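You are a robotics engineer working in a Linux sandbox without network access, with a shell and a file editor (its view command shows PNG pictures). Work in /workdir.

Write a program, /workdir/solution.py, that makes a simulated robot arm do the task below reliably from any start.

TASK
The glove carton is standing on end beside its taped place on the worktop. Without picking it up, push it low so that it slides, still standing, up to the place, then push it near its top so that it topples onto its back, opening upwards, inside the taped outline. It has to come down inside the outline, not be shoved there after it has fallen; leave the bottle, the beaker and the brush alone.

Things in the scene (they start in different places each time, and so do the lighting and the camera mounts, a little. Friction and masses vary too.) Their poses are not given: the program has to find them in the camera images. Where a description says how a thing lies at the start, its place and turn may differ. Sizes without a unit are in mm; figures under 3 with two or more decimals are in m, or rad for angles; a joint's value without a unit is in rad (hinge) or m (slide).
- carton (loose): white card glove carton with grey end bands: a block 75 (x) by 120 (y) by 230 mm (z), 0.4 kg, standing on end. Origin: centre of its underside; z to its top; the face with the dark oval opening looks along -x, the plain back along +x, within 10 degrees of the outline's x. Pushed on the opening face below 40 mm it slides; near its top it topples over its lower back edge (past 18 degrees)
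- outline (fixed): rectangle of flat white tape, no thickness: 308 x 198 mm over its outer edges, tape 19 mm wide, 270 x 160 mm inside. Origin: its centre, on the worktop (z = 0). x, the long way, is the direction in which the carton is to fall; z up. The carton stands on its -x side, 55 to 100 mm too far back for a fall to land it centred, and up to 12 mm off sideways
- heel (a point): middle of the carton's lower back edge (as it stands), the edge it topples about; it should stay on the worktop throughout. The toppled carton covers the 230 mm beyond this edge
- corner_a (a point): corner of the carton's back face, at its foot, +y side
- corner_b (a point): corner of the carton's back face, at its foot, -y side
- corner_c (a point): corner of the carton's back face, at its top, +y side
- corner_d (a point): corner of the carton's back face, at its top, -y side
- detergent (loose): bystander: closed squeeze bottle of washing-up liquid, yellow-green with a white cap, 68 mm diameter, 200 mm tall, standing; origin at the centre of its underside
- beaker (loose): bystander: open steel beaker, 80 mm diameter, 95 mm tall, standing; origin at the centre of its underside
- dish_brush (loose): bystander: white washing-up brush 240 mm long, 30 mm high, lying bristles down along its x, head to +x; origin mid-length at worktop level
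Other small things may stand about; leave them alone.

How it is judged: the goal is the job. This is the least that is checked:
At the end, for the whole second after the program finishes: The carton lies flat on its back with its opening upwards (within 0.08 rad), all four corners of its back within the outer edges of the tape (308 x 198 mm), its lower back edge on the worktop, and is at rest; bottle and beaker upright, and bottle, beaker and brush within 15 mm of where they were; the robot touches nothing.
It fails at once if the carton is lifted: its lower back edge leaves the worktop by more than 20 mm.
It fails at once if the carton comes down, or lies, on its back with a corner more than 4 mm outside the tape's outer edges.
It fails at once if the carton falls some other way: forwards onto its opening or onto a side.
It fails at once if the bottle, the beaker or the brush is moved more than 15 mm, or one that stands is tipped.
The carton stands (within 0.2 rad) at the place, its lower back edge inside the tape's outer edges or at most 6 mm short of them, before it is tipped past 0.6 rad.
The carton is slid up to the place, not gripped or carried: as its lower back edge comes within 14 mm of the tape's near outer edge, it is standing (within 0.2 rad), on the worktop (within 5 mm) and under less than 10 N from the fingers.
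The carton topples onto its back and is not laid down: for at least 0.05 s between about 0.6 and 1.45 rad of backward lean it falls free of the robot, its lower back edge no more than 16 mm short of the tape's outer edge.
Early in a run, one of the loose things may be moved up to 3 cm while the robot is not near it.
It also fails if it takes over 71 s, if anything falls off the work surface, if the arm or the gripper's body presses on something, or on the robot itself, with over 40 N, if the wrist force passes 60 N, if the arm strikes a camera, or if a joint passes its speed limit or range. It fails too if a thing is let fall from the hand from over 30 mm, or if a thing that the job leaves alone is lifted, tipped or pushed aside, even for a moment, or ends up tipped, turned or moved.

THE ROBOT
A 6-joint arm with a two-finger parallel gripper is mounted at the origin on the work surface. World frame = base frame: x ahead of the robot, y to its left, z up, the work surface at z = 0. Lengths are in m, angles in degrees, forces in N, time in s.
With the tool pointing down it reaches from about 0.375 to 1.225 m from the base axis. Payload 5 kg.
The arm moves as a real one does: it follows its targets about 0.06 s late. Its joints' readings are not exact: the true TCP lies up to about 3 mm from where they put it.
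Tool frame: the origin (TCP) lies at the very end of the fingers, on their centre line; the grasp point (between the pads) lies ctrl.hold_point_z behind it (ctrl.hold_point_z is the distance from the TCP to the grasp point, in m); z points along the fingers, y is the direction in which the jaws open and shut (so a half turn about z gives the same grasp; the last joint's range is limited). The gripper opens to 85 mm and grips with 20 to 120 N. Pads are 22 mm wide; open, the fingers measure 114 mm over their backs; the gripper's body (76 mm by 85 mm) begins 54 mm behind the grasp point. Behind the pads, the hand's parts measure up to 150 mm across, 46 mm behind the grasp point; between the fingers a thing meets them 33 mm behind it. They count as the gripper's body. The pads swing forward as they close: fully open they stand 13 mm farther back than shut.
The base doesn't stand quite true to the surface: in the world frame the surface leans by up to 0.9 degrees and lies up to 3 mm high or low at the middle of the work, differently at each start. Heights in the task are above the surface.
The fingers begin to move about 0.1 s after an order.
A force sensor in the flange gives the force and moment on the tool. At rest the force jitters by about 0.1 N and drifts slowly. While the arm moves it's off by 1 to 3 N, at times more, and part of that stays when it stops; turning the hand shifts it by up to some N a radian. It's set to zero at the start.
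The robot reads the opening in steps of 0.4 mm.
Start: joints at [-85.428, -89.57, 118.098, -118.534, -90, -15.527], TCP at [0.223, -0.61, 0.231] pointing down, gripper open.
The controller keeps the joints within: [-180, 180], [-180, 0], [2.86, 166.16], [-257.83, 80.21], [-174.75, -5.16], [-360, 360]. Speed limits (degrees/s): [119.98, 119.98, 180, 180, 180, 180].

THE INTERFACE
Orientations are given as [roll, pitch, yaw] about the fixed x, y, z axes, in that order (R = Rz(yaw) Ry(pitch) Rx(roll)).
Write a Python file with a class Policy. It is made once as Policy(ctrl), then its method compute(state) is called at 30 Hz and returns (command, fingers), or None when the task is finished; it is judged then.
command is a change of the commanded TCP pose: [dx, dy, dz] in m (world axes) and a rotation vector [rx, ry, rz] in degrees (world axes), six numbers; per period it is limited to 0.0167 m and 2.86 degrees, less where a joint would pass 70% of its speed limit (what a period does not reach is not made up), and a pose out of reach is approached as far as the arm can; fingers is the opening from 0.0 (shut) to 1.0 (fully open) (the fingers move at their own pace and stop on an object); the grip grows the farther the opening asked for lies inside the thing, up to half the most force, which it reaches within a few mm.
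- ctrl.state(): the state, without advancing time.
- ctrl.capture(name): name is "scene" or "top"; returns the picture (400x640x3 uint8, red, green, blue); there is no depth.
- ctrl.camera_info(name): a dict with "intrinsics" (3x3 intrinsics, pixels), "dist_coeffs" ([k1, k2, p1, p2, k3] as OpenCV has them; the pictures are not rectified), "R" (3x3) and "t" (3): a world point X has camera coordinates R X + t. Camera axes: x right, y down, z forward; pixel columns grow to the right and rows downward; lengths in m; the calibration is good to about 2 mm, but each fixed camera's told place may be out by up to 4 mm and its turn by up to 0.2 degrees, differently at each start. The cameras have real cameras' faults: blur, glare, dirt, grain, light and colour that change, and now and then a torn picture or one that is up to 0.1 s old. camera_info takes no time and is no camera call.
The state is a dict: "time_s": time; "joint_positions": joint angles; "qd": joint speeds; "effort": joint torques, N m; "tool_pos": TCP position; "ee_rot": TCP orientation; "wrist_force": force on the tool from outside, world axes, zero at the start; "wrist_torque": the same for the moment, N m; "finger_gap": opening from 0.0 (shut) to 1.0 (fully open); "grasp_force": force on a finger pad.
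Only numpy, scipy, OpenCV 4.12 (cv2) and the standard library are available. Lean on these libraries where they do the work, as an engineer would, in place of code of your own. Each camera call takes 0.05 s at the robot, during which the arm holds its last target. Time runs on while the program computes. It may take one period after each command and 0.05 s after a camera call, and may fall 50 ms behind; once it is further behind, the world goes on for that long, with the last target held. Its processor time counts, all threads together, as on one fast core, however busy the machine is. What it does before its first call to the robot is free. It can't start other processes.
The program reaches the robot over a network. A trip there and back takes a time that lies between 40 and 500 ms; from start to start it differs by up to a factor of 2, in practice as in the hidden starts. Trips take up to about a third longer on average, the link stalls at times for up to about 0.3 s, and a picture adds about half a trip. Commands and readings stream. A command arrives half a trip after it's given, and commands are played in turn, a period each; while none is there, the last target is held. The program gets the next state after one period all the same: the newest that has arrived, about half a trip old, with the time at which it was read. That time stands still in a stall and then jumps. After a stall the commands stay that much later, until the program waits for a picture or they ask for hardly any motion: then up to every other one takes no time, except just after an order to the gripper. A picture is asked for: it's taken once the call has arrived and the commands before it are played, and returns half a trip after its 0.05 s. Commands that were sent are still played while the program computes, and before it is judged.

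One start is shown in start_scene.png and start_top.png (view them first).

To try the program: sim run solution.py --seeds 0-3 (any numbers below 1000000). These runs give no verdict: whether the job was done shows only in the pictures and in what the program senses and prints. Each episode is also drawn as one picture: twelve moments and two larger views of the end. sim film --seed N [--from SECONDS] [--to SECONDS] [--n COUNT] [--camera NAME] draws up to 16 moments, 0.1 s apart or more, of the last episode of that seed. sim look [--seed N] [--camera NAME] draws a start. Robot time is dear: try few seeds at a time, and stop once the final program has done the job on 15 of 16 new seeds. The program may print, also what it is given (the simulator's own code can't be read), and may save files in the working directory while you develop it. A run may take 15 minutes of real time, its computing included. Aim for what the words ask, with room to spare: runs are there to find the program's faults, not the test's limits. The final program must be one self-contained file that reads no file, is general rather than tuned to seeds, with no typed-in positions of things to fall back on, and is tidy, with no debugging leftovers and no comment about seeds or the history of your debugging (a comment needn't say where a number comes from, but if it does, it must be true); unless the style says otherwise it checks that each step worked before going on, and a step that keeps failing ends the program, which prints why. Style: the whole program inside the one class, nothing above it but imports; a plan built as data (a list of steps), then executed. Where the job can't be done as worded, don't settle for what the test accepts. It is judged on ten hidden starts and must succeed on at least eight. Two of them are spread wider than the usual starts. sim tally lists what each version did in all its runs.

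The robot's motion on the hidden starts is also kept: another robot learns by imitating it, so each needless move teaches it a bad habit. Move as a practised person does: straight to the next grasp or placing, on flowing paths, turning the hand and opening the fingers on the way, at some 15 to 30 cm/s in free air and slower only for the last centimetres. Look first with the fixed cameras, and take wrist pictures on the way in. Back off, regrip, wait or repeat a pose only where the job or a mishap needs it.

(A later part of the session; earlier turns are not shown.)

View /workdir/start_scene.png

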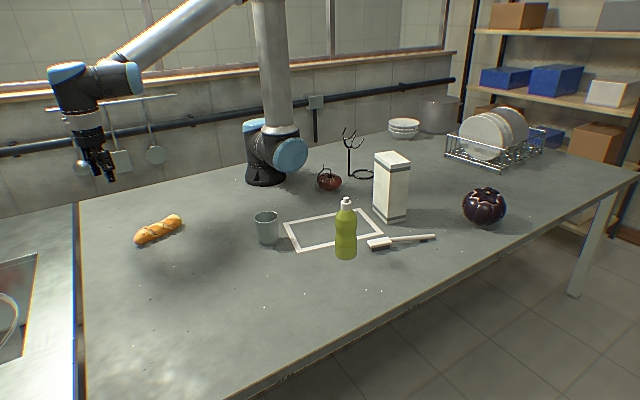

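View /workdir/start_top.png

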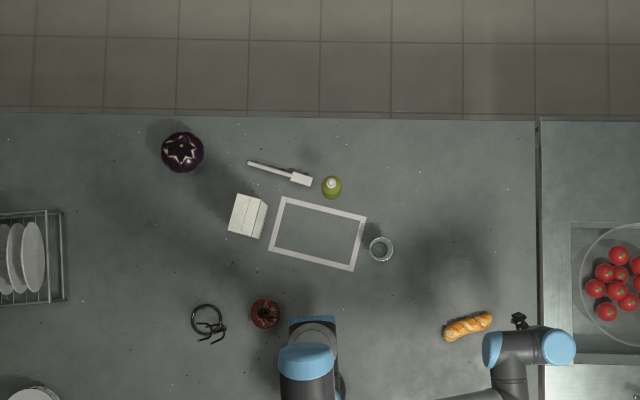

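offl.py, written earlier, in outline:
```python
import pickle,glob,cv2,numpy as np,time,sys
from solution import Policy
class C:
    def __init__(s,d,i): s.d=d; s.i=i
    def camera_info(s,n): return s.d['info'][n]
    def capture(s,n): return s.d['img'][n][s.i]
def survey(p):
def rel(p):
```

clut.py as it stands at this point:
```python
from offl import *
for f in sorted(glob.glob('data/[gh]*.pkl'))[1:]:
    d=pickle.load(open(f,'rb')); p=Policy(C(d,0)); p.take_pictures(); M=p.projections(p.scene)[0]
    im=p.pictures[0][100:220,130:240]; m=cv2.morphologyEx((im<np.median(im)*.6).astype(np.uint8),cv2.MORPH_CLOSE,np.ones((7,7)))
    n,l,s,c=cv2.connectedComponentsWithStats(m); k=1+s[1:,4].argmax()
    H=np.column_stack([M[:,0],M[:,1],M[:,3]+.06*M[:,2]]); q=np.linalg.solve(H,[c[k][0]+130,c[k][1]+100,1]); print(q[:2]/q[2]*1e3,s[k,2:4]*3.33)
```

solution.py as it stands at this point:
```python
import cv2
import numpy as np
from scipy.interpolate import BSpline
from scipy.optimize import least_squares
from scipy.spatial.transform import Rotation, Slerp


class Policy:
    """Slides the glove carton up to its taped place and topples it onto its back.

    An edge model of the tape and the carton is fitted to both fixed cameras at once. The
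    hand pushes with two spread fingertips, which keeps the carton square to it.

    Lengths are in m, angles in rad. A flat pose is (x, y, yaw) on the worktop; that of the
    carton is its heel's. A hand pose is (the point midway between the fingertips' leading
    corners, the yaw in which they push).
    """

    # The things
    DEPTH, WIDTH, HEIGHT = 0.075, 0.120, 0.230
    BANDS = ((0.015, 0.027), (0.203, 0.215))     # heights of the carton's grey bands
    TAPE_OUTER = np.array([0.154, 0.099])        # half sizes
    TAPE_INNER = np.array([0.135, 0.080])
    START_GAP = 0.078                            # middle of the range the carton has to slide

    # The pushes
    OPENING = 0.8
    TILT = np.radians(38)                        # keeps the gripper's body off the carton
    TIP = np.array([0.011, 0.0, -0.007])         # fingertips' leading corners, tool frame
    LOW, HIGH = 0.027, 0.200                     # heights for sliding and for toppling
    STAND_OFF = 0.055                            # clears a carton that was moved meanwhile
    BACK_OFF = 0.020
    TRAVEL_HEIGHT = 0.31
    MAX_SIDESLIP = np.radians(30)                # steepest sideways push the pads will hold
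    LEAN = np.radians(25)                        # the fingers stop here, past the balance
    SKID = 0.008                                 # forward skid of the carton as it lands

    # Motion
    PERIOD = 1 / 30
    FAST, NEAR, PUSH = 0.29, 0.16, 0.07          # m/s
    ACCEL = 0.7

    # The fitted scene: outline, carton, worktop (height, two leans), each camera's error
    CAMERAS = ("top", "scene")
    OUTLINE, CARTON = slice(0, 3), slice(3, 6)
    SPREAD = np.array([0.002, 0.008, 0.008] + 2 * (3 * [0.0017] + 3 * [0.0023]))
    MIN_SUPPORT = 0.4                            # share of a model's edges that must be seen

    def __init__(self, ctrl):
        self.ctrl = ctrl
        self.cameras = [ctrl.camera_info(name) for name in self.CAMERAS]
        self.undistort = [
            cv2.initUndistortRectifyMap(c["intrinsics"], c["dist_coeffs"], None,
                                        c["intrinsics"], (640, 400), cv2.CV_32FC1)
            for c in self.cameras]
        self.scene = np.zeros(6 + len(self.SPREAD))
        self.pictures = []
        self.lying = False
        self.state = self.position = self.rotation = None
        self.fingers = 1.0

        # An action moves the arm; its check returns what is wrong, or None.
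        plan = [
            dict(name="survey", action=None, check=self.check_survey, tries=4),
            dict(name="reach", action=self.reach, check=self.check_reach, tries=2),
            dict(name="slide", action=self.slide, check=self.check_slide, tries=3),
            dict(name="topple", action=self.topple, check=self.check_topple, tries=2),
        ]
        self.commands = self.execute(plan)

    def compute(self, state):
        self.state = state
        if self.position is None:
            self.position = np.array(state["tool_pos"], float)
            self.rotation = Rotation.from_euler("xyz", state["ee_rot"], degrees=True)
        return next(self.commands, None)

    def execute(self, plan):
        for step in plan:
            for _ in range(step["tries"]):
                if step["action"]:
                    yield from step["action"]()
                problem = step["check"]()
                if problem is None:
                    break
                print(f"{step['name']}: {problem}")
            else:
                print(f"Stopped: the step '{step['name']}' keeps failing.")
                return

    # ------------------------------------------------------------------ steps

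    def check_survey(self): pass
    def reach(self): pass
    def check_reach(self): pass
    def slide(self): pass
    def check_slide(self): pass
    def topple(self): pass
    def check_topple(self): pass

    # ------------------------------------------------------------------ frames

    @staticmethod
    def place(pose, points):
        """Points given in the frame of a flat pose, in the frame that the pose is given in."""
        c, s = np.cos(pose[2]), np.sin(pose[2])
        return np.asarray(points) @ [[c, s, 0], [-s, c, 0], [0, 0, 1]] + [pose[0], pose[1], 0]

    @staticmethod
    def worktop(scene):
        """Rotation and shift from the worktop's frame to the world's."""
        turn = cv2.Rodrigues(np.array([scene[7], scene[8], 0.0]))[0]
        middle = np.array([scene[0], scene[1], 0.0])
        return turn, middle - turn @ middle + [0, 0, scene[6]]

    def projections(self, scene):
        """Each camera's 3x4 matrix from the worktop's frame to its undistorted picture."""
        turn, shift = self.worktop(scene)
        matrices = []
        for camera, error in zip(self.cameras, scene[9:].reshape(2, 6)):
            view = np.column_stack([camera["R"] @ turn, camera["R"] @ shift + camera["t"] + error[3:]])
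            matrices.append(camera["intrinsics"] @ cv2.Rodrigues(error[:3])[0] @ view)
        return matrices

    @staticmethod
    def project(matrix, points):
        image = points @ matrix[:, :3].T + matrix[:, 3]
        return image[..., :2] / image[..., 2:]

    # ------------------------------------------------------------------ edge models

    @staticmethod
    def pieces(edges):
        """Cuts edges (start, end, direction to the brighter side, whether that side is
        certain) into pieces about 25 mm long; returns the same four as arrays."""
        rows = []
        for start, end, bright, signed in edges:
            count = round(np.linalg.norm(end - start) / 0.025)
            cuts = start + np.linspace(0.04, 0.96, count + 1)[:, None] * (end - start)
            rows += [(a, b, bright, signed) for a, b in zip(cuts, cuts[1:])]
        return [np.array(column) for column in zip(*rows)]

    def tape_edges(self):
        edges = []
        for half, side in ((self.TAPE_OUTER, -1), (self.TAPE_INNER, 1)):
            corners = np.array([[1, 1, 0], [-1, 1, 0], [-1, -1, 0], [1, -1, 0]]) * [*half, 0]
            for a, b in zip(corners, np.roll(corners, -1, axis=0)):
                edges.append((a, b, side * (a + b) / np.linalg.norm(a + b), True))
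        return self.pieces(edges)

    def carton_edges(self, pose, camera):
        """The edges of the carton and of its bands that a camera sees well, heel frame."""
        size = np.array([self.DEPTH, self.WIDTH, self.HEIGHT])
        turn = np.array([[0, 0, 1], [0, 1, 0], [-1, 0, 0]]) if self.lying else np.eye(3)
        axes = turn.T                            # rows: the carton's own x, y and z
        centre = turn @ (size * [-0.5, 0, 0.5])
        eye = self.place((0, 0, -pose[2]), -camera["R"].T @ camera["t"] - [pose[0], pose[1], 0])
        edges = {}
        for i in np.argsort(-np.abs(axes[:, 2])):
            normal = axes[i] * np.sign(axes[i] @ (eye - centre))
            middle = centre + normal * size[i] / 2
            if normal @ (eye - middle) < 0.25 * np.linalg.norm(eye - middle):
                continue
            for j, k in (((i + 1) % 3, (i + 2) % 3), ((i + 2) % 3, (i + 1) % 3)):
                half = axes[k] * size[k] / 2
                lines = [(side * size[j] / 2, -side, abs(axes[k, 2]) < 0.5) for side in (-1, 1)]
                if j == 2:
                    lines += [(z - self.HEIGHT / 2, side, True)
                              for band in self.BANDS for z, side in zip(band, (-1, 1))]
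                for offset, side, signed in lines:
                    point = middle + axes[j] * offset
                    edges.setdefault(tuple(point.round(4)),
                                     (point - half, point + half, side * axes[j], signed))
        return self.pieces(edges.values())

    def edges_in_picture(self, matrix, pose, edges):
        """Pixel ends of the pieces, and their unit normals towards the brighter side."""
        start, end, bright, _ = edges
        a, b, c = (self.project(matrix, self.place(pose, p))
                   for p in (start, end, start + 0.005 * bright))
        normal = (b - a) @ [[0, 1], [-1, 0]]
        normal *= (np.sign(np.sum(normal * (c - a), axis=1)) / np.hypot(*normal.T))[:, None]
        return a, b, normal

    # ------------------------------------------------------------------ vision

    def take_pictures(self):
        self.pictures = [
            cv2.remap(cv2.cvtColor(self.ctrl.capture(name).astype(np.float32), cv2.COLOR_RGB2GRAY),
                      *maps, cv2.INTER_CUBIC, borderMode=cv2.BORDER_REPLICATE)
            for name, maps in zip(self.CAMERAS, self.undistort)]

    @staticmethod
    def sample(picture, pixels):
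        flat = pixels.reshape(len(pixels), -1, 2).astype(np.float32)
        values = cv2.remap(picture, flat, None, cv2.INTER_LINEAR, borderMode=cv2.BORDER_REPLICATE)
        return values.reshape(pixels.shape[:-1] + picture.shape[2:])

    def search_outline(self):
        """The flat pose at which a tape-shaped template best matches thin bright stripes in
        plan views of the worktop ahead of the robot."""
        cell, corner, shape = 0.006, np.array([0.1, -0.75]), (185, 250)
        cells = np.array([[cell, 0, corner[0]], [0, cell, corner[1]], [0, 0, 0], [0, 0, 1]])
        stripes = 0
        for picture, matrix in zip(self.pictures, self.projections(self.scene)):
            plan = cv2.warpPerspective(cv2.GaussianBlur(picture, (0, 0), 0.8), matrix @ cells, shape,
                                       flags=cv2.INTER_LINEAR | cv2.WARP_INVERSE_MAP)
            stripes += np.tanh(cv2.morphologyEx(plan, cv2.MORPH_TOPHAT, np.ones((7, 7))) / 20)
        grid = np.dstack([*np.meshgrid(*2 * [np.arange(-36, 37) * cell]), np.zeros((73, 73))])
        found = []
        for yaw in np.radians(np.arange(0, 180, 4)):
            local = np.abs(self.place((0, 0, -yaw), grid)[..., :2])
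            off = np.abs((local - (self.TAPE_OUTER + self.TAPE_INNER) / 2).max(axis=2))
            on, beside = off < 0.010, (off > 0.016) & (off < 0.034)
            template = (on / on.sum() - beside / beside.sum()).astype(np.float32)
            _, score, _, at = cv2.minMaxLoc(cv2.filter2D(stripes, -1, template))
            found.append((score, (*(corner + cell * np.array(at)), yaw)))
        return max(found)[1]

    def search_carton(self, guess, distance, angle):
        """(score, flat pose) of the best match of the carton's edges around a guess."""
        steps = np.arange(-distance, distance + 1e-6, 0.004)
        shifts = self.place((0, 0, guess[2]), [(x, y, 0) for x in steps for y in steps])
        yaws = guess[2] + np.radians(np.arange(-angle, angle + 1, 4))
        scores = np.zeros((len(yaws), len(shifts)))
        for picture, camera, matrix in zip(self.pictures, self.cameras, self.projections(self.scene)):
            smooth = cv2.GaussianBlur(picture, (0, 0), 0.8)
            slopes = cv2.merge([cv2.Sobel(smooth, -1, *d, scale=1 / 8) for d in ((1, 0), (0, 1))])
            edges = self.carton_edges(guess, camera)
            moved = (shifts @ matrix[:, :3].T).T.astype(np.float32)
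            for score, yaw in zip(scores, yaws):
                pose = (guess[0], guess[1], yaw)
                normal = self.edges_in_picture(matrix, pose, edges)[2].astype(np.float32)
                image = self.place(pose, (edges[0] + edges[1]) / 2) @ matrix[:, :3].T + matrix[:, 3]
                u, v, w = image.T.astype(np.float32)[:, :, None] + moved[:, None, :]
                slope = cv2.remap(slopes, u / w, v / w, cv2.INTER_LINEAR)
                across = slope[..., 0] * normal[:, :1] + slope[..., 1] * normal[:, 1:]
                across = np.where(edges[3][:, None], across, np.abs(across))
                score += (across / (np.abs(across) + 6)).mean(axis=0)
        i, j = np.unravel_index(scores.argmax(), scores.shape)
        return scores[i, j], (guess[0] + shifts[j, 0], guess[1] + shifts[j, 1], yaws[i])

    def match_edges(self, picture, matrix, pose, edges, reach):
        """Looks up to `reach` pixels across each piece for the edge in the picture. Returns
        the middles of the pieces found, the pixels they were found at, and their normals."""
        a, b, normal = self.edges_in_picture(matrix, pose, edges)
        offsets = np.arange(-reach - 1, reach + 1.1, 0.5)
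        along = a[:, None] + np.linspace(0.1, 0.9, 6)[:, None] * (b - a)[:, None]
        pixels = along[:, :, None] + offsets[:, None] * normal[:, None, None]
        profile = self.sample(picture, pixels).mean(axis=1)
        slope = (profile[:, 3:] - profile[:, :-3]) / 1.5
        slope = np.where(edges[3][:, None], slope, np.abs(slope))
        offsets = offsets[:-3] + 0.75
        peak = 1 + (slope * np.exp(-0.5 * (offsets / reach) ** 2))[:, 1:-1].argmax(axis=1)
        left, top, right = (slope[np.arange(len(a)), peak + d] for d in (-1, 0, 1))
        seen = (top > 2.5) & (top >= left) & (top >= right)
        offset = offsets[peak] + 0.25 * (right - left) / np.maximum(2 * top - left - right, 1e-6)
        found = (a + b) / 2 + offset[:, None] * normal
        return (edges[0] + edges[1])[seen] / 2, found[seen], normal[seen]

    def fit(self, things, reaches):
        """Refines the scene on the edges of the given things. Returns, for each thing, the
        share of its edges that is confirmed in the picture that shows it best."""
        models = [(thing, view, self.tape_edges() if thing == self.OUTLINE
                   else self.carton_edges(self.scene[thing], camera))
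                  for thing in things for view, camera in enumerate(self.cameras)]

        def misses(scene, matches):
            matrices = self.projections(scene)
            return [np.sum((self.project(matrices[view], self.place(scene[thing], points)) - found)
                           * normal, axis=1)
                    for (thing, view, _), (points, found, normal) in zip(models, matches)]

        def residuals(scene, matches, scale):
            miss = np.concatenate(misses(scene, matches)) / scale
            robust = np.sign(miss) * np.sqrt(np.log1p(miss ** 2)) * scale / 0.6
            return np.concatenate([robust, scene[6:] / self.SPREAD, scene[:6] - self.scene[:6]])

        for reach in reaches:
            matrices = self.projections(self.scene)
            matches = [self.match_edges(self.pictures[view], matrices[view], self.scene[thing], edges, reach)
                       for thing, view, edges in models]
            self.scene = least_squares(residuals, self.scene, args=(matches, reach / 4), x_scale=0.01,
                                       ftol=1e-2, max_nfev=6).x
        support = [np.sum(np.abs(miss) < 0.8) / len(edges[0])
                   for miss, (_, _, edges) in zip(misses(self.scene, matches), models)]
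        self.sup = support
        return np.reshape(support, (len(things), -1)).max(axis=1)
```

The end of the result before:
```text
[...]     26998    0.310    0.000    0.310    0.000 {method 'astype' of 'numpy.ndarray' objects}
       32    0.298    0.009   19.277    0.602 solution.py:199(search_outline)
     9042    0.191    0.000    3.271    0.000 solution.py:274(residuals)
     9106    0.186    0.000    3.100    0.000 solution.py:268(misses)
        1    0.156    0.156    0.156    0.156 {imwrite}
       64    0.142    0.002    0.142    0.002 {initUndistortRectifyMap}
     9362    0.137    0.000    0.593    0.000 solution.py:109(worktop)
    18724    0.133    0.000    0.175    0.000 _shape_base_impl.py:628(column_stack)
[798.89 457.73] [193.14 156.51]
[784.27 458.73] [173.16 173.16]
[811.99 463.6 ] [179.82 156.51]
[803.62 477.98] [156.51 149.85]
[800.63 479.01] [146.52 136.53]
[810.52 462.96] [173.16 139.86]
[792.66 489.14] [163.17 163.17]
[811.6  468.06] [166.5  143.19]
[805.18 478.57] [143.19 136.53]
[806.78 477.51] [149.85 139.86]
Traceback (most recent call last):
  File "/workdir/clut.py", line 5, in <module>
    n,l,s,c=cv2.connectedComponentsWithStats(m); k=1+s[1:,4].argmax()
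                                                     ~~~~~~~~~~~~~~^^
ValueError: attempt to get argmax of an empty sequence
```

```bash
cd /workdir; cat > edit.py <<'E'
s=open('solution.py').read()
a=s.index("    def check_survey(self): pass"); b=s.index("    # ------------------------------------------------------------------ frames")
s=s[:a]+'''    def check_survey(self):
        """Finds the outline, then the carton at one of its ends."""
        self.take_pictures()
        self.scene[:] = 0
        self.scene[self.OUTLINE] = self.search_outline()
        if self.fit([self.OUTLINE], (6, 3)).min() < self.MIN_SUPPORT:
            return "the taped outline is not seen"
        x, y, yaw = self.scene[self.OUTLINE]
        ends = []
        for heading in (yaw - np.pi, yaw):
            guess = self.compose((x, y, heading), (-self.HEIGHT / 2 - self.START_GAP, 0, 0))
            ends.append((*self.search_carton(guess, 0.068, 24), heading))
        _, self.scene[self.CARTON], self.scene[2] = max(ends)
        if self.fit([self.OUTLINE, self.CARTON], (3, 2)).min() < self.MIN_SUPPORT:
            return "no carton is seen standing at an end of the outline"

    def reach(self):
        """One arc over the things on the worktop and down behind the carton."""
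        carton, start = self.scene[self.CARTON], self.hand
        end = self.hand_at(carton, -self.STAND_OFF, self.LOW)
        descent = self.hand_at(carton, -self.STAND_OFF - 0.01, self.TRAVEL_HEIGHT / 2)
        crest = self.hand_at(carton, -self.STAND_OFF - 0.01, self.TRAVEL_HEIGHT)
        route = [start + share * (crest - start) for share in (0.2, 0.55, 0.87)]
        for pose in route:
            pose[2] = crest[2]
        self.fingers = self.OPENING
        yield from self.move([(pose, self.FAST) for pose in (*route, crest, descent)]
                             + [(end, self.NEAR)])

    def check_reach(self):
        """Also finds the carton afresh, as it may have been moved since the survey."""
        if not self.find_carton(self.scene[self.CARTON], 0.044, 20):
            return "the carton is no longer seen standing near where it was"
        if np.linalg.norm(self.ctrl.state()["tool_pos"] - self.position) > 0.005:
            return "the hand did not arrive behind the carton"

    def slide(self):
        """Pushes low, turning the carton square and steering it to the centre line."""
        start, goal = self.carton_in_outline(), self.slide_goal()
        poses = [self.compose(self.scene[self.OUTLINE], pose) for pose in np.linspace(start, goal, 6)]
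        gap = self.gap_to_carton()
        route = [(self.hand_at(poses[0], -ahead, self.LOW), speed)
                 for ahead, speed in ((0.025, self.NEAR), (0.010, self.PUSH)) if ahead < gap]
        route += [(self.hand_at(pose, 0, self.LOW), self.PUSH) for pose in poses]
        self.expected = poses[-1]
        yield from self.move(route)
        yield from self.hold(0.1)

    def check_slide(self):
        if not self.find_carton(self.expected, 0.044, 16):
            return "the carton is not seen standing at the place"
        self.reach_error = np.clip(self.reach_error - self.gap_to_carton(), -0.012, 0.012)
        heel = self.carton_in_outline()
        margin = self.margin(self.compose(heel, (self.SKID, 0, 0)))
        can_improve = self.slide_goal()[0] - heel[0] > 0.004
        wanted = self.TAPE_WIDTH + 0.006 if can_improve else 0.008
        if margin < wanted:
            return f"the carton would land only {margin * 1000:.0f} mm inside the tape's outer edge"

    def topple(self):
        """Rises behind the carton, takes its top round the heel past the balance, and lifts
        away while it falls."""
        carton = self.scene[self.CARTON]
        arc = []
        for lean in np.linspace(0, self.LEAN, 5):
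            c, s = np.cos(lean), np.sin(lean)
            arc.append((self.DEPTH * (1 - c) + self.HIGH * s, self.DEPTH * s + self.HIGH * c))
        rise = [(-self.BACK_OFF, height) for height in (self.LOW + 0.015, self.HIGH / 2, self.HIGH - 0.015)
                if height > self.hand[2]] or [(-self.BACK_OFF, self.HIGH)]
        away = [(arc[-1][0] + 0.015, arc[-1][1] + 0.005), (arc[-1][0] - 0.01, arc[-1][1] + 0.04),
                (arc[-1][0] - 0.06, arc[-1][1] + 0.08)]
        yield from self.move([(self.hand_at(carton, *point), speed)
                              for points, speed in ((rise, self.FAST), (arc, self.PUSH), (away, self.NEAR))
                              for point in points])
        yield from self.hold(0.2)

    def check_topple(self):
        standing = self.scene[self.CARTON].copy()
        self.lying = True
        if not self.find_carton(self.compose(standing, (self.SKID, 0, 0)), 0.032, 12):
            self.lying = False
            return "the carton is not seen lying on its back"
        margin = self.margin(self.carton_in_outline())
        if margin < 0:
            return f"the carton lies {-margin * 1000:.0f} mm over the tape's outer edge"
        print(f"The carton lies on its back, {margin * 1000:.0f} mm inside the tape's outer edge.")

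    # ------------------------------------------------------------------ the carton's place

    def carton_in_outline(self):
        return self.relative(self.scene[self.OUTLINE], self.scene[self.CARTON])

    def slide_goal(self):
        """Where the heel should stand, outline frame. A carton far off the centre line may go
        a little farther, and gets as near the line as the pads can steer it."""
        x, y, _ = self.carton_in_outline()
        best, slope = -self.HEIGHT / 2 - self.SKID, np.tan(self.MAX_SIDESLIP)
        goal = max(x, np.clip(x + abs(y) / slope, best, best + 0.010))
        return np.array([goal, y - np.clip(y, -slope * (goal - x), slope * (goal - x)), 0.0])

    def margin(self, heel):
        """How far inside the tape's outer edges a carton lies with this heel, outline frame."""
        corners = self.place(heel, [(x, side * self.WIDTH / 2, 0)
                                    for x in (0, self.HEIGHT) for side in (-1, 1)])
        return (self.TAPE_OUTER - np.abs(corners[:, :2])).min()

    # ------------------------------------------------------------------ motion

    def hand_at(self, heel, ahead, height):
        """The hand pose `ahead` of the opening face of a carton standing with this heel."""
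        turn, shift = self.worktop(self.scene)
        point = self.place(heel, (ahead + self.reach_error - self.DEPTH, 0, height))
        yaw = self.hand[3] + self.wrap(heel[2] - self.hand[3])
        return np.array([*(turn @ point + shift), yaw, self.TILT])

    def gap_to_carton(self):
        touching = self.hand_at(self.scene[self.CARTON], 0, self.LOW)
        return -self.relative(touching[[0, 1, 3]], self.hand[[0, 1, 3]])[0]

    def move(self, route):
        """Sweeps the hand along a spline whose control points are the route's (hand pose,
        speed) pairs, starting and ending at rest."""
        control = np.array([(*pose, speed) for pose, speed in [(self.hand, route[0][1]), *route]])
        knots = np.r_[0, 0, 0, np.linspace(0, 1, len(control) - 2), 1, 1, 1]
        spline = BSpline(knots, control, 3)
        u = np.linspace(0, 1, 400)
        path, first, second = spline(u), spline(u, 1), spline(u, 2)
        rate = np.linalg.norm(first[:, :3], axis=1) + 1e-9
        bend = np.linalg.norm(np.cross(first[:, :3], second[:, :3]), axis=1) / rate ** 3
        limit = np.minimum(path[:, 5] ** 2, self.ACCEL / (bend + 1e-9))
        limit[[0, -1]] = 0
        # Turning counts as travel at arm's length of the hand, so it is never abrupt.
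        steps = np.linalg.norm(np.diff(path[:, :5] * [1, 1, 1, 0.15, 0.15], axis=0), axis=1) + 1e-9
        gain = 2 * self.ACCEL * np.r_[0, np.cumsum(steps)]
        speed = np.sqrt(np.minimum(gain + np.minimum.accumulate(limit - gain),
                                   np.minimum.accumulate((limit + gain)[::-1])[::-1] - gain).clip(0))
        times = np.r_[0, np.cumsum(2 * steps / (speed[1:] + speed[:-1]))]
        ticks = np.linspace(0, times[-1], int(times[-1] / self.PERIOD) + 2)[1:]
        for pose in spline(np.interp(ticks, times, u))[:, :5]:
            yield self.command(pose)

    def hold(self, seconds):
        for _ in range(round(seconds / self.PERIOD)):
            yield self.command(self.hand)

    def command(self, hand):
        rotation = Rotation.from_euler("xyz", [np.pi, -hand[4], hand[3]])
        position = hand[:3] - rotation.apply(self.TIP)
        change = np.r_[position - self.position, (rotation * self.rotation.inv()).as_rotvec(degrees=True)]
        self.hand, self.position, self.rotation = hand, position, rotation
        return change, self.fingers

'''+s[b:]
s=s.replace('''    @staticmethod
    def worktop(scene):''','''    @staticmethod
    def wrap(angle):
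        return (angle + np.pi) % (2 * np.pi) - np.pi

    def compose(self, frame, pose):
        return np.array([*self.place(frame, (pose[0], pose[1], 0))[:2], frame[2] + pose[2]])

    def relative(self, frame, pose):
        x, y, _ = self.place((0, 0, -frame[2]), (pose[0] - frame[0], pose[1] - frame[1], 0))
        return np.array([x, y, self.wrap(pose[2] - frame[2])])

    @staticmethod
    def worktop(scene):''')
s=s.replace('''    def search_outline(self):''','''    def find_carton(self, guess, distance, angle):
        """Takes pictures until the carton is found within a distance and an angle (degrees)
        of a guess. The scene is left as it was if it is not."""
        before = self.scene.copy()
        for _ in range(3):
            self.take_pictures()
            self.scene[self.CARTON] = self.search_carton(guess, distance, angle)[1]
            if self.fit([self.OUTLINE, self.CARTON], (3, 2))[1] >= self.MIN_SUPPORT:
                return True
            self.scene = before.copy()
        return False

    def search_outline(self):''')
s=s.replace('''cv2.filter2D(stripes, -1, template))
            found.append((score, (*(corner + cell * np.array(at)), yaw)))''','''cv2.matchTemplate(stripes, template, cv2.TM_CCORR))
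            found.append((score, (*(corner + cell * np.add(at, 36)), yaw)))''')
s=s.replace("0.006, np.array([0.1, -0.75]), (185, 250)","0.006, np.array([0.05, -0.75]), (192, 250)")
s=s.replace("import Rotation, Slerp","import Rotation").replace("np.radians(38)  ","np.radians(35)  ")
s=s.replace("    TAPE_INNER = np.array([0.135, 0.080])\n","    TAPE_WIDTH = 0.019\n")
s=s.replace("(self.TAPE_INNER, 1)","(self.TAPE_OUTER - self.TAPE_WIDTH, 1)").replace("(local - (self.TAPE_OUTER + self.TAPE_INNER) / 2).max(axis=2))","(local - self.TAPE_OUTER).max(axis=2) + self.TAPE_WIDTH / 2)")
s=s.replace('''        self.state = self.position = self.rotation = None
''','''        self.expected = None                     # where the slide should leave the heel
        self.reach_error = 0.0                   # arm against cameras, along the push
        self.hand = self.position = self.rotation = None
''')
s=s.replace('''        self.state = state
        if self.position is None:''','''        if self.hand is None:''').replace('''degrees=True)
        return next(''','''degrees=True)
            _, pitch, yaw = np.radians(state["ee_rot"])
            self.hand = np.array([*(self.position + self.rotation.apply(self.TIP)), yaw, -pitch])
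        if np.linalg.norm(state["wrist_force"]) > self.MAX_FORCE:
            print("Stopped: the hand presses on something that does not give way.")
            return None
        return next(''')
s=s.replace("    ACCEL = 0.7\n","    ACCEL = 0.7\n    MAX_FORCE = 25.0                             # N\n").replace("TRAVEL_HEIGHT = 0.31","TRAVEL_HEIGHT = 0.32")
s=s.replace("check=self.check_reach, tries=2","check=self.check_reach, tries=1")
open('solution.py','w').write(s)
E
python3 edit.py
cat > mkdev.py <<'E'
# development wrapper: logs every look and the state stream
import sys
s=open('solution.py').read().replace('class Policy:','class Base:')
s+='''

import pickle, zlib
class Rec:
    def __init__(s,c): s.c=c; s.imgs=[]
    def camera_info(s,n): return s.c.camera_info(n)
    def state(s): return s.c.state()
    def capture(s,n):
        im=s.c.capture(n); s.imgs.append((n,im)); return im
class Policy(Base):
    def __init__(s,c):
        s.rec=Rec(c); s.log=[]; s.fits=[]; super().__init__(s.rec)
    def fit(s,things,reaches):
        r=super().fit(things,reaches)
        if len(things)==2:
            h=s.carton_in_outline(); s.fits.append((len(s.rec.imgs),s.lying,s.scene.copy()))
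            print('t=%.1f %s o=(%.0f %.0f %.1f) heel=(%.1f %.1f %.1f) sup=%s gap=%.1f'%(s.ctrl.state()['time_s'],'L' if s.lying else 'S',*s.scene[:2]*1e3,np.degrees(s.scene[2]),*h[:2]*1e3,np.degrees(h[2]),np.round(r,2),s.gap_to_carton()*1e3))
        return r
    def compute(s,st):
        r=super().compute(st); s.log.append((st,s.position.copy()))
        if r is None:
            k='%08x'%zlib.crc32(s.cameras[0]['t'].tobytes()); print(k)
            pickle.dump(dict(info=dict(zip(s.CAMERAS,s.cameras)),imgs=s.rec.imgs,log=s.log,fits=s.fits),open('/workdir/data/r%s.pkl'%k,'wb'))
        return r
'''+(open(sys.argv[1]).read() if len(sys.argv)>1 else '')
open('dev.py','w').write(s)
E
cat > dry.py <<'E'
from offl import *
for f in sorted(glob.glob('data/[gh]*.pkl')):
    d=pickle.load(open(f,'rb')); p=Policy(C(d,0)); t=time.process_time(); r=p.compute(d['st']); t=time.process_time()-t
    H=[];D=[]
    for c in p.reach(): H.append(p.hand); D.append(c[0])
    H=np.array(H);D=np.array(D); c=p.scene[3:6]
    L=np.array([[*p.relative(c,h[[0,1,3]])[:2],h[2]] for h in H])
    cl=np.linalg.norm(np.maximum(np.abs(L-[-.0375,0,.115])-[.0375,.12,.115],0),axis=1)
    n=[len(H)]
    for g in (p.slide,p.topple):
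        if g==p.topple: p.scene[3:6]=p.expected
        E=np.array([c[0] for c in g()]); n.append(len(E))
    print(f[5:9],'cpu %.2f'%t,np.array(n)/30,'clear %.0f'%(cl.min()*1e3),'rmin %.2f'%np.hypot(*H[:,:2].T).min(),'vmax',np.linalg.norm(D[:,:3],axis=1).max()*30,np.linalg.norm(D[:,3:],axis=1).max()*30)
print(np.linalg.norm(E[:,:3],axis=1)*3000); print(np.linalg.norm(D[:,:3],axis=1)*3000)
E
OMP_NUM_THREADS=1 python3 dry.py
```

```text
g00. cpu 0.37 [5.2  1.83 3.4 ] clear 55 rmin 0.41 vmax 0.28849141261675787 9.47590694883523
g01. cpu 0.38 [4.63 1.7  3.4 ] clear 55 rmin 0.51 vmax 0.28794932755945124 17.504276528380615
g02. cpu 0.38 [4.83 2.   3.4 ] clear 55 rmin 0.36 vmax 0.28822040599738186 12.542478969906234
g03. cpu 0.34 [4.77 1.57 3.4 ] clear 55 rmin 0.49 vmax 0.28884136324718845 14.46893976425954
h0df cpu 0.39 [4.7  1.77 3.4 ] clear 55 rmin 0.44 vmax 0.287975978677237 13.569272753739693
h16a cpu 0.31 [4.7 1.7 3.4] clear 55 rmin 0.45 vmax 0.2876245332718362 16.622302078816016
h23b cpu 0.35 [4.93 2.07 3.4 ] clear 55 rmin 0.40 vmax 0.28860655844283 14.464821291142217
h24b cpu 0.40 [4.63 1.67 3.4 ] clear 55 rmin 0.38 vmax 0.28866994761400766 11.15030675444694
h2b6 cpu 0.44 [4.63 1.63 3.4 ] clear 55 rmin 0.44 vmax 0.28808421198079315 11.168089188891642
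h556 cpu 0.36 [4.8 1.5 3.4] clear 55 rmin 0.37 vmax 0.28786656568799307 11.158454005789554
h5ab cpu 0.26 [4.77 1.43 3.4 ] clear 55 rmin 0.44 vmax 0.288448058980256 13.513992962036433
h6c5 cpu 0.27 [4.67 2.   3.4 ] clear 55 rmin 0.47 vmax 0.28767873946006367 17.29201472802266
h7e3 cpu 0.25 [4.73 1.87 3.4 ] clear 55 rmin 0.50 vmax 0.28766731801171513 15.912041834604677
hae7 cpu 0.24 [4.9 1.7 3.4] clear 55 rmin 0.45 vmax 0.2879780203104545 15.35095354239245
hbc0 cpu 0.26 [4.47 1.87 3.4 ] clear 55 rmin 0.41 vmax 0.2873543582742226 14.279435574568408
he85 cpu 0.27 [5.17 2.07 3.4 ] clear 55 rmin 0.46 vmax 0.2880322654405819 13.848389578977928
[ 2.42  2.4   5.56  8.08 10.3  12.64 14.92 17.21 19.53 21.83 24.13 26.42 28.45 28.78 28.78 28.77 28.73 28.62 28.39 27.59 25.4  23.1  20.8  18.49 16.19 14.1  13.05 13.27 11.85 10.1   8.95  8.19  7.68
  7.35  7.14  7.02  6.97  6.95  6.95  6.95  6.95  6.95  6.95  6.95  6.95  6.95  6.95  6.95  6.95  6.95  6.95  6.95  6.95  6.95  6.95  6.95  6.95  6.95  6.95  6.95  6.96  7.    7.06  7.17  7.34  7.6
  7.98  8.55  9.04  7.23  5.77  5.97  7.7  10.   12.31 14.5  15.26 15.45 15.59 15.66 15.76 15.76 15.81 15.84 15.87 15.85 15.86 15.9  15.74 14.7  12.58 10.07  7.43  3.81  3.84  3.88  0.    0.    0.
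  0.    0.    0.  ]
[ 4.86  4.86  4.85  4.85 10.25 11.86 15.25 17.26 19.5  21.8  24.04 26.51 28.3  28.69 28.69 28.68 28.69 28.68 28.69 28.68 28.68 28.68 28.68 28.68 28.67 28.68 28.66 28.67 28.67 28.66 28.67 28.66 28.66
 28.66 28.65 28.65 28.66 28.65 28.64 28.65 28.65 28.64 28.64 28.64 28.64 28.64 28.63 28.63 28.63 28.63 28.63 28.63 28.62 28.62 28.62 28.62 28.62 28.61 28.61 28.61 28.61 28.61 28.61 28.6  28.6  28.6
 28.59 28.6  28.59 28.59 28.58 28.59 28.59 28.58 28.58 28.58 28.57 28.58 28.56 28.57 28.56 28.56 28.56 28.56 28.55 28.56 28.55 28.55 28.55 28.55 28.55 28.54 28.54 28.54 28.54 28.53 28.54 28.53 28.53
 28.53 28.53 28.52 28.53 28.53 28.52 28.52 28.53 28.53 28.53 28.53 28.48 26.93 24.66 22.69 21.43 20.83 20.85 21.45 22.67 24.61 26.94 28.72 28.8  28.69 28.56 28.35 28.12 27.85 27.53 27.2  26.79 26.4
 25.97 25.51 25.03 24.55 24.01 23.51 22.94 22.42 21.87 21.32 20.76 20.2  19.65 19.12 18.5  17.31 14.96 12.67 10.24  7.87  3.72  3.73  3.74]
```

```bash
cd /workdir; python3 mkdev.py; time sim run dev.py --seeds 2; ls pics
```

```text
seed 2: ran (12.71 s, 0.37 s of it while the program computed)
  peaks (forces smoothed over 0.04 s; joint_speed as a share of its limit): {'wrist_N': 1.48, 'joint_speed': 0.36}
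  printed:
    t=0.7 S o=(578 -156 -104.0) heel=(-187.1 -0.0 -8.2) sup=[1. 1.] gap=-822.9
    t=5.6 S o=(577 -156 -104.0) heel=(-187.1 0.6 -7.9) sup=[1. 1.] gap=55.0
    t=7.6 S o=(576 -156 -104.1) heel=(-126.9 0.7 0.5) sup=[0.85 0.88] gap=-3.5
    t=11.4 L o=(577 -156 -104.0) heel=(-123.4 1.0 0.9) sup=[0.99 0.92] gap=-31.2
    The carton lies on its back, 30 mm inside the tape's outer edge.
    ba222748
seed 2 drawn, picture: /workdir/pics/film_17_2.png
1 run
film_17_2.png
fit.png
look_1.png
look_2.png
m_scene.png
m_top.png
z.png

real	0m33.016s
user	0m0.050s
sys	0m0.000s
```

View /workdir/pics/film_17_2.png

```bash
cd /workdir; sim film --seed 2 --from 5.5 --to 11.3 --n 16 --camera scene
```

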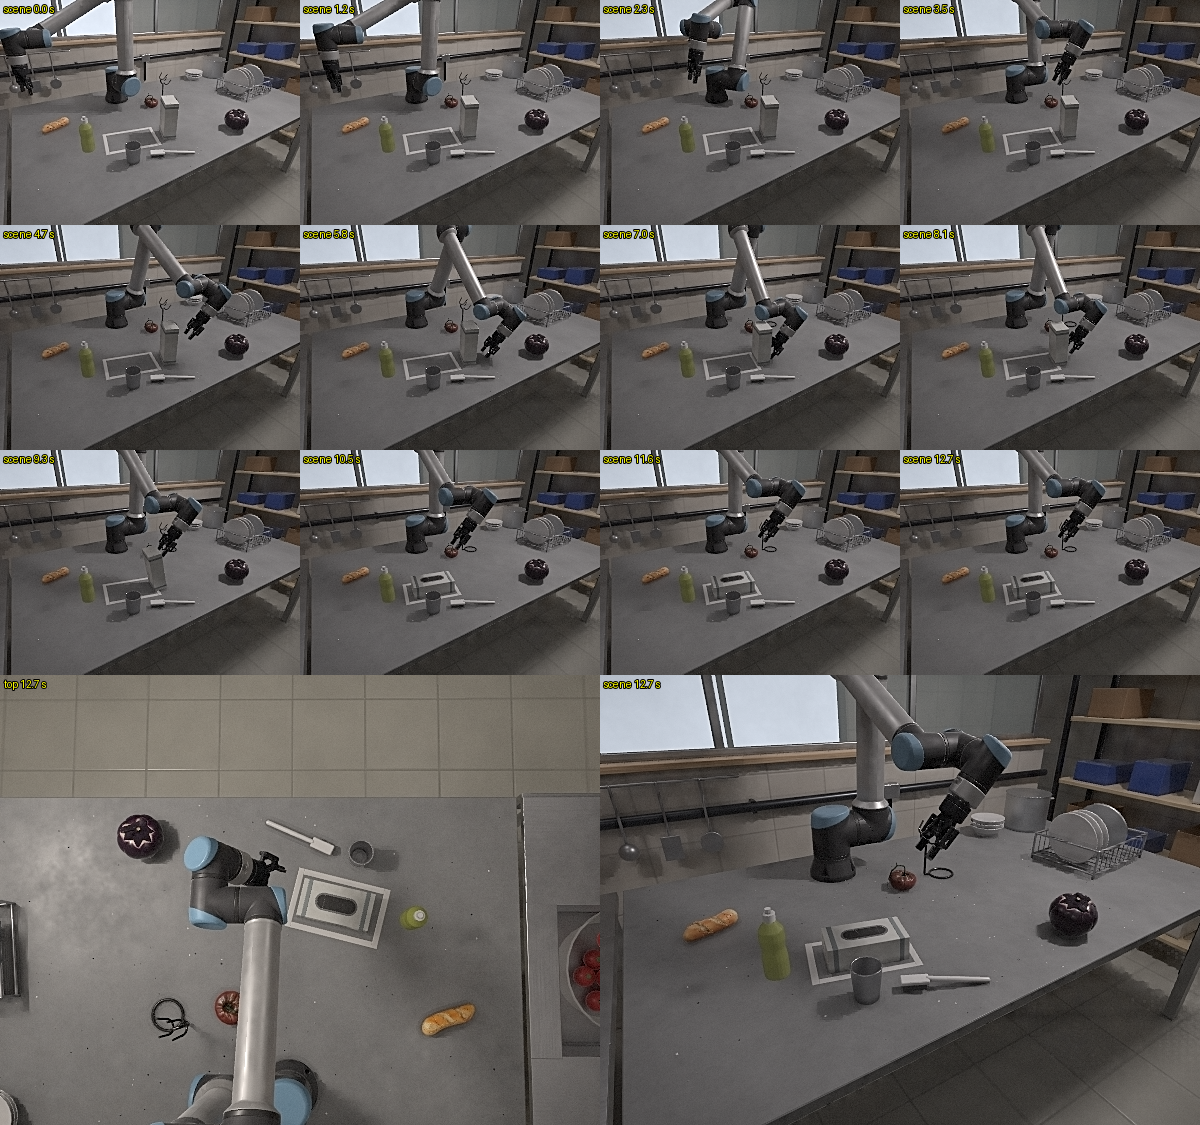

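```text
picture: /workdir/pics/part_0_2.png
```

View /workdir/pics/part_0_2.png

```bash
cd /workdir; cat > kin.py <<'E'
import numpy as np
from scipy.optimize import least_squares
from scipy.spatial.transform import Rotation as Ro
d=[.1807,0,0,.17415,.11985,.11655+.1725];a=[0,-.6127,-.57155,0,0,0];al=[np.pi/2,0,0,np.pi/2,-np.pi/2,0]
def fk(q):
    T=np.diag([-1.,-1,1,1]);F=[T]
    for i in range(6):
        c,s,ca,sa=np.cos(q[i]),np.sin(q[i]),np.cos(al[i]),np.sin(al[i])
        T=T@np.array([[c,-s*ca,s*sa,a[i]*c],[s,c*ca,-c*sa,a[i]*s],[0,sa,ca,d[i]],[0,0,0,1]]);F.append(T)
    return F
def ik(p,R,q):
    f=lambda q:(lambda T:np.r_[T[:3,3]-p,.3*(T[:3,2]-R[:,2])])(fk(np.r_[q,0])[6])
    return np.r_[least_squares(f,q[:5]).x,0]
def caps(q):
    F=fk(q);o=[T[:3,3] for T in F];z=F[3][:3,2];z5=F[4][:3,2];z6=F[6][:3,2]
    return dict(fore=(o[2]+.039*z,o[3]+.039*z,.045),w1=(o[3]-.025*z,o[3]+.12*z,.055),w2=(o[4]-.06*z5,o[4]+.06*z5,.048),w3=(o[5]-.06*z6,o[5]+.11*z6,.048),upper=(o[1]+.176*z,o[2]+.176*z,.06))
if __name__=='__main__':
    import pickle,cv2
    r=pickle.load(open('data/rba222748.pkl','rb'))
    for st,_ in r['log'][::60]:
        print(np.round(st['joint_positions']),np.round((fk(np.radians(st['joint_positions']))[6][:3,3]-st['tool_pos'])*1e3,1))
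    print('force z/xy'); print(np.round([np.linalg.norm(s['wrist_force']) for s,_ in r['log'][::6]],1))
    ims=[]
    for k,t in ((4,7.6),):
        st=min(r['log'],key=lambda s:abs(s[0]['time_s']-t))[0]
        for n,im in r['imgs'][k:k+2]:
            c=r['info'][n];im=cv2.resize(im[:,:,::-1],None,fx=3,fy=3,interpolation=cv2.INTER_CUBIC)
            for A,B,rad in caps(np.radians(st['joint_positions'])).values():
                for P in (A,B):
                    u=cv2.projectPoints(P[None],cv2.Rodrigues(c['R'])[0],c['t'],c['intrinsics'],c['dist_coeffs'])[0].ravel()*3+1
                    cv2.circle(im,tuple(u.astype(int)),int(3*rad*c['intrinsics'][0,0]/(c['R']@P+c['t'])[2]),(0,0,255))
            ims.append(im[300:1000,450:1150] if n=='top' else im[100:800,800:1500])
    cv2.imwrite('pics/z.png',np.hstack(ims))
E
python3 kin.py
```

View /workdir/pics/z.png

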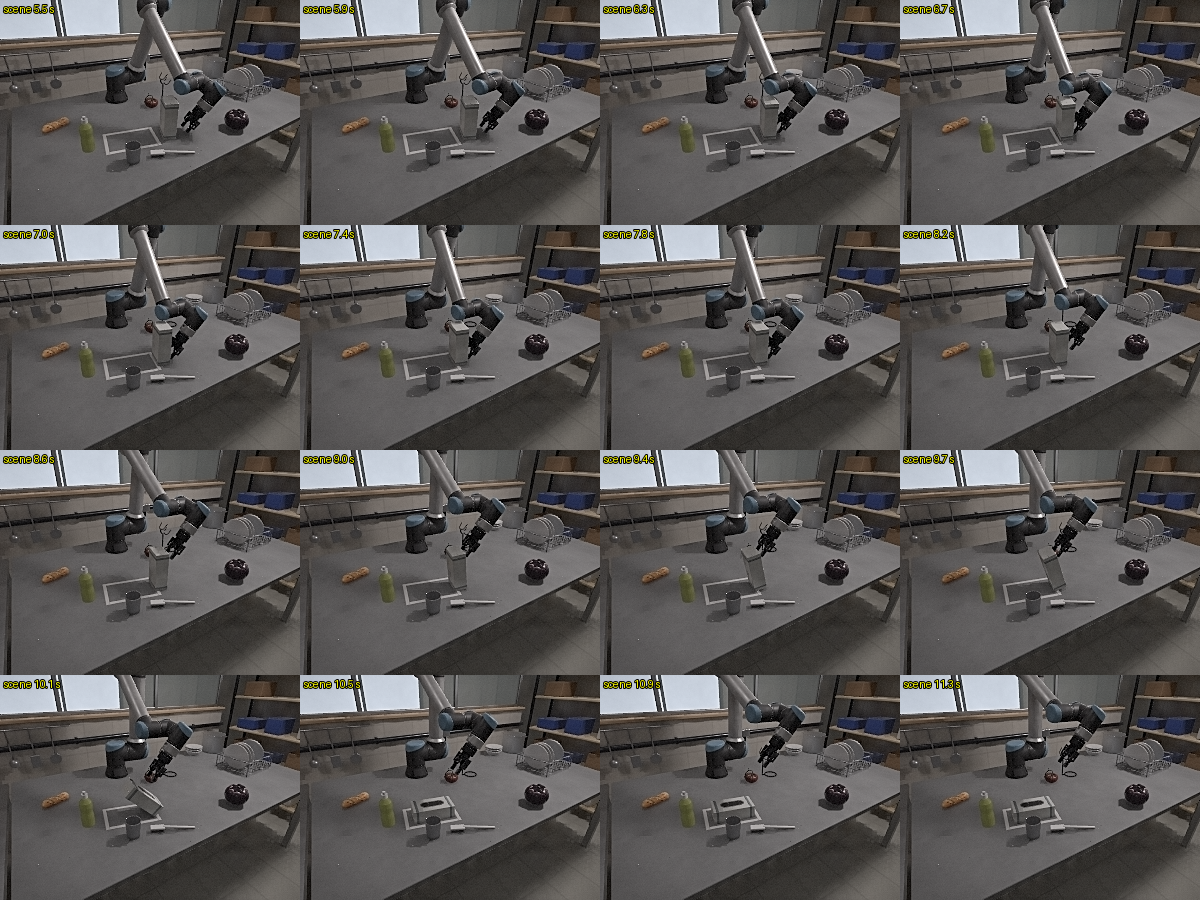

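```text
[ -85.  -90.  118. -119.  -90.  -16.] [ 0.2 -0.3  0. ]
[ -37. -110.  130. -120. -105.   54.] [0.5 0.1 0.1]
[  10.  -71.  106. -104. -119.  128.] [ 0.4  0.7 -0.1]
[   4.  -67.  121. -130. -122.  114.] [ 0.2  0.6 -0.2]
[  -1.  -83.  119. -117. -124.  105.] [ 0.4  0.6 -0.2]
force z/xy
[0.  0.7 1.8 0.9 0.7 0.6 0.6 1.2 1.1 1.  0.6 1.2 1.7 1.5 1.1 1.5 2.1 1.2
 2.  0.9 1.3 0.4 1.2 0.6 1.  0.8 1.1 2.7 1.2 1.5 0.9 1.3 1.2 1.6 0.7 0.6
 1.1 0.4 0.4 0.5 0.5 0.6 0.6 0.6 1.5 1.4 0.8 0.4 1.4]
```

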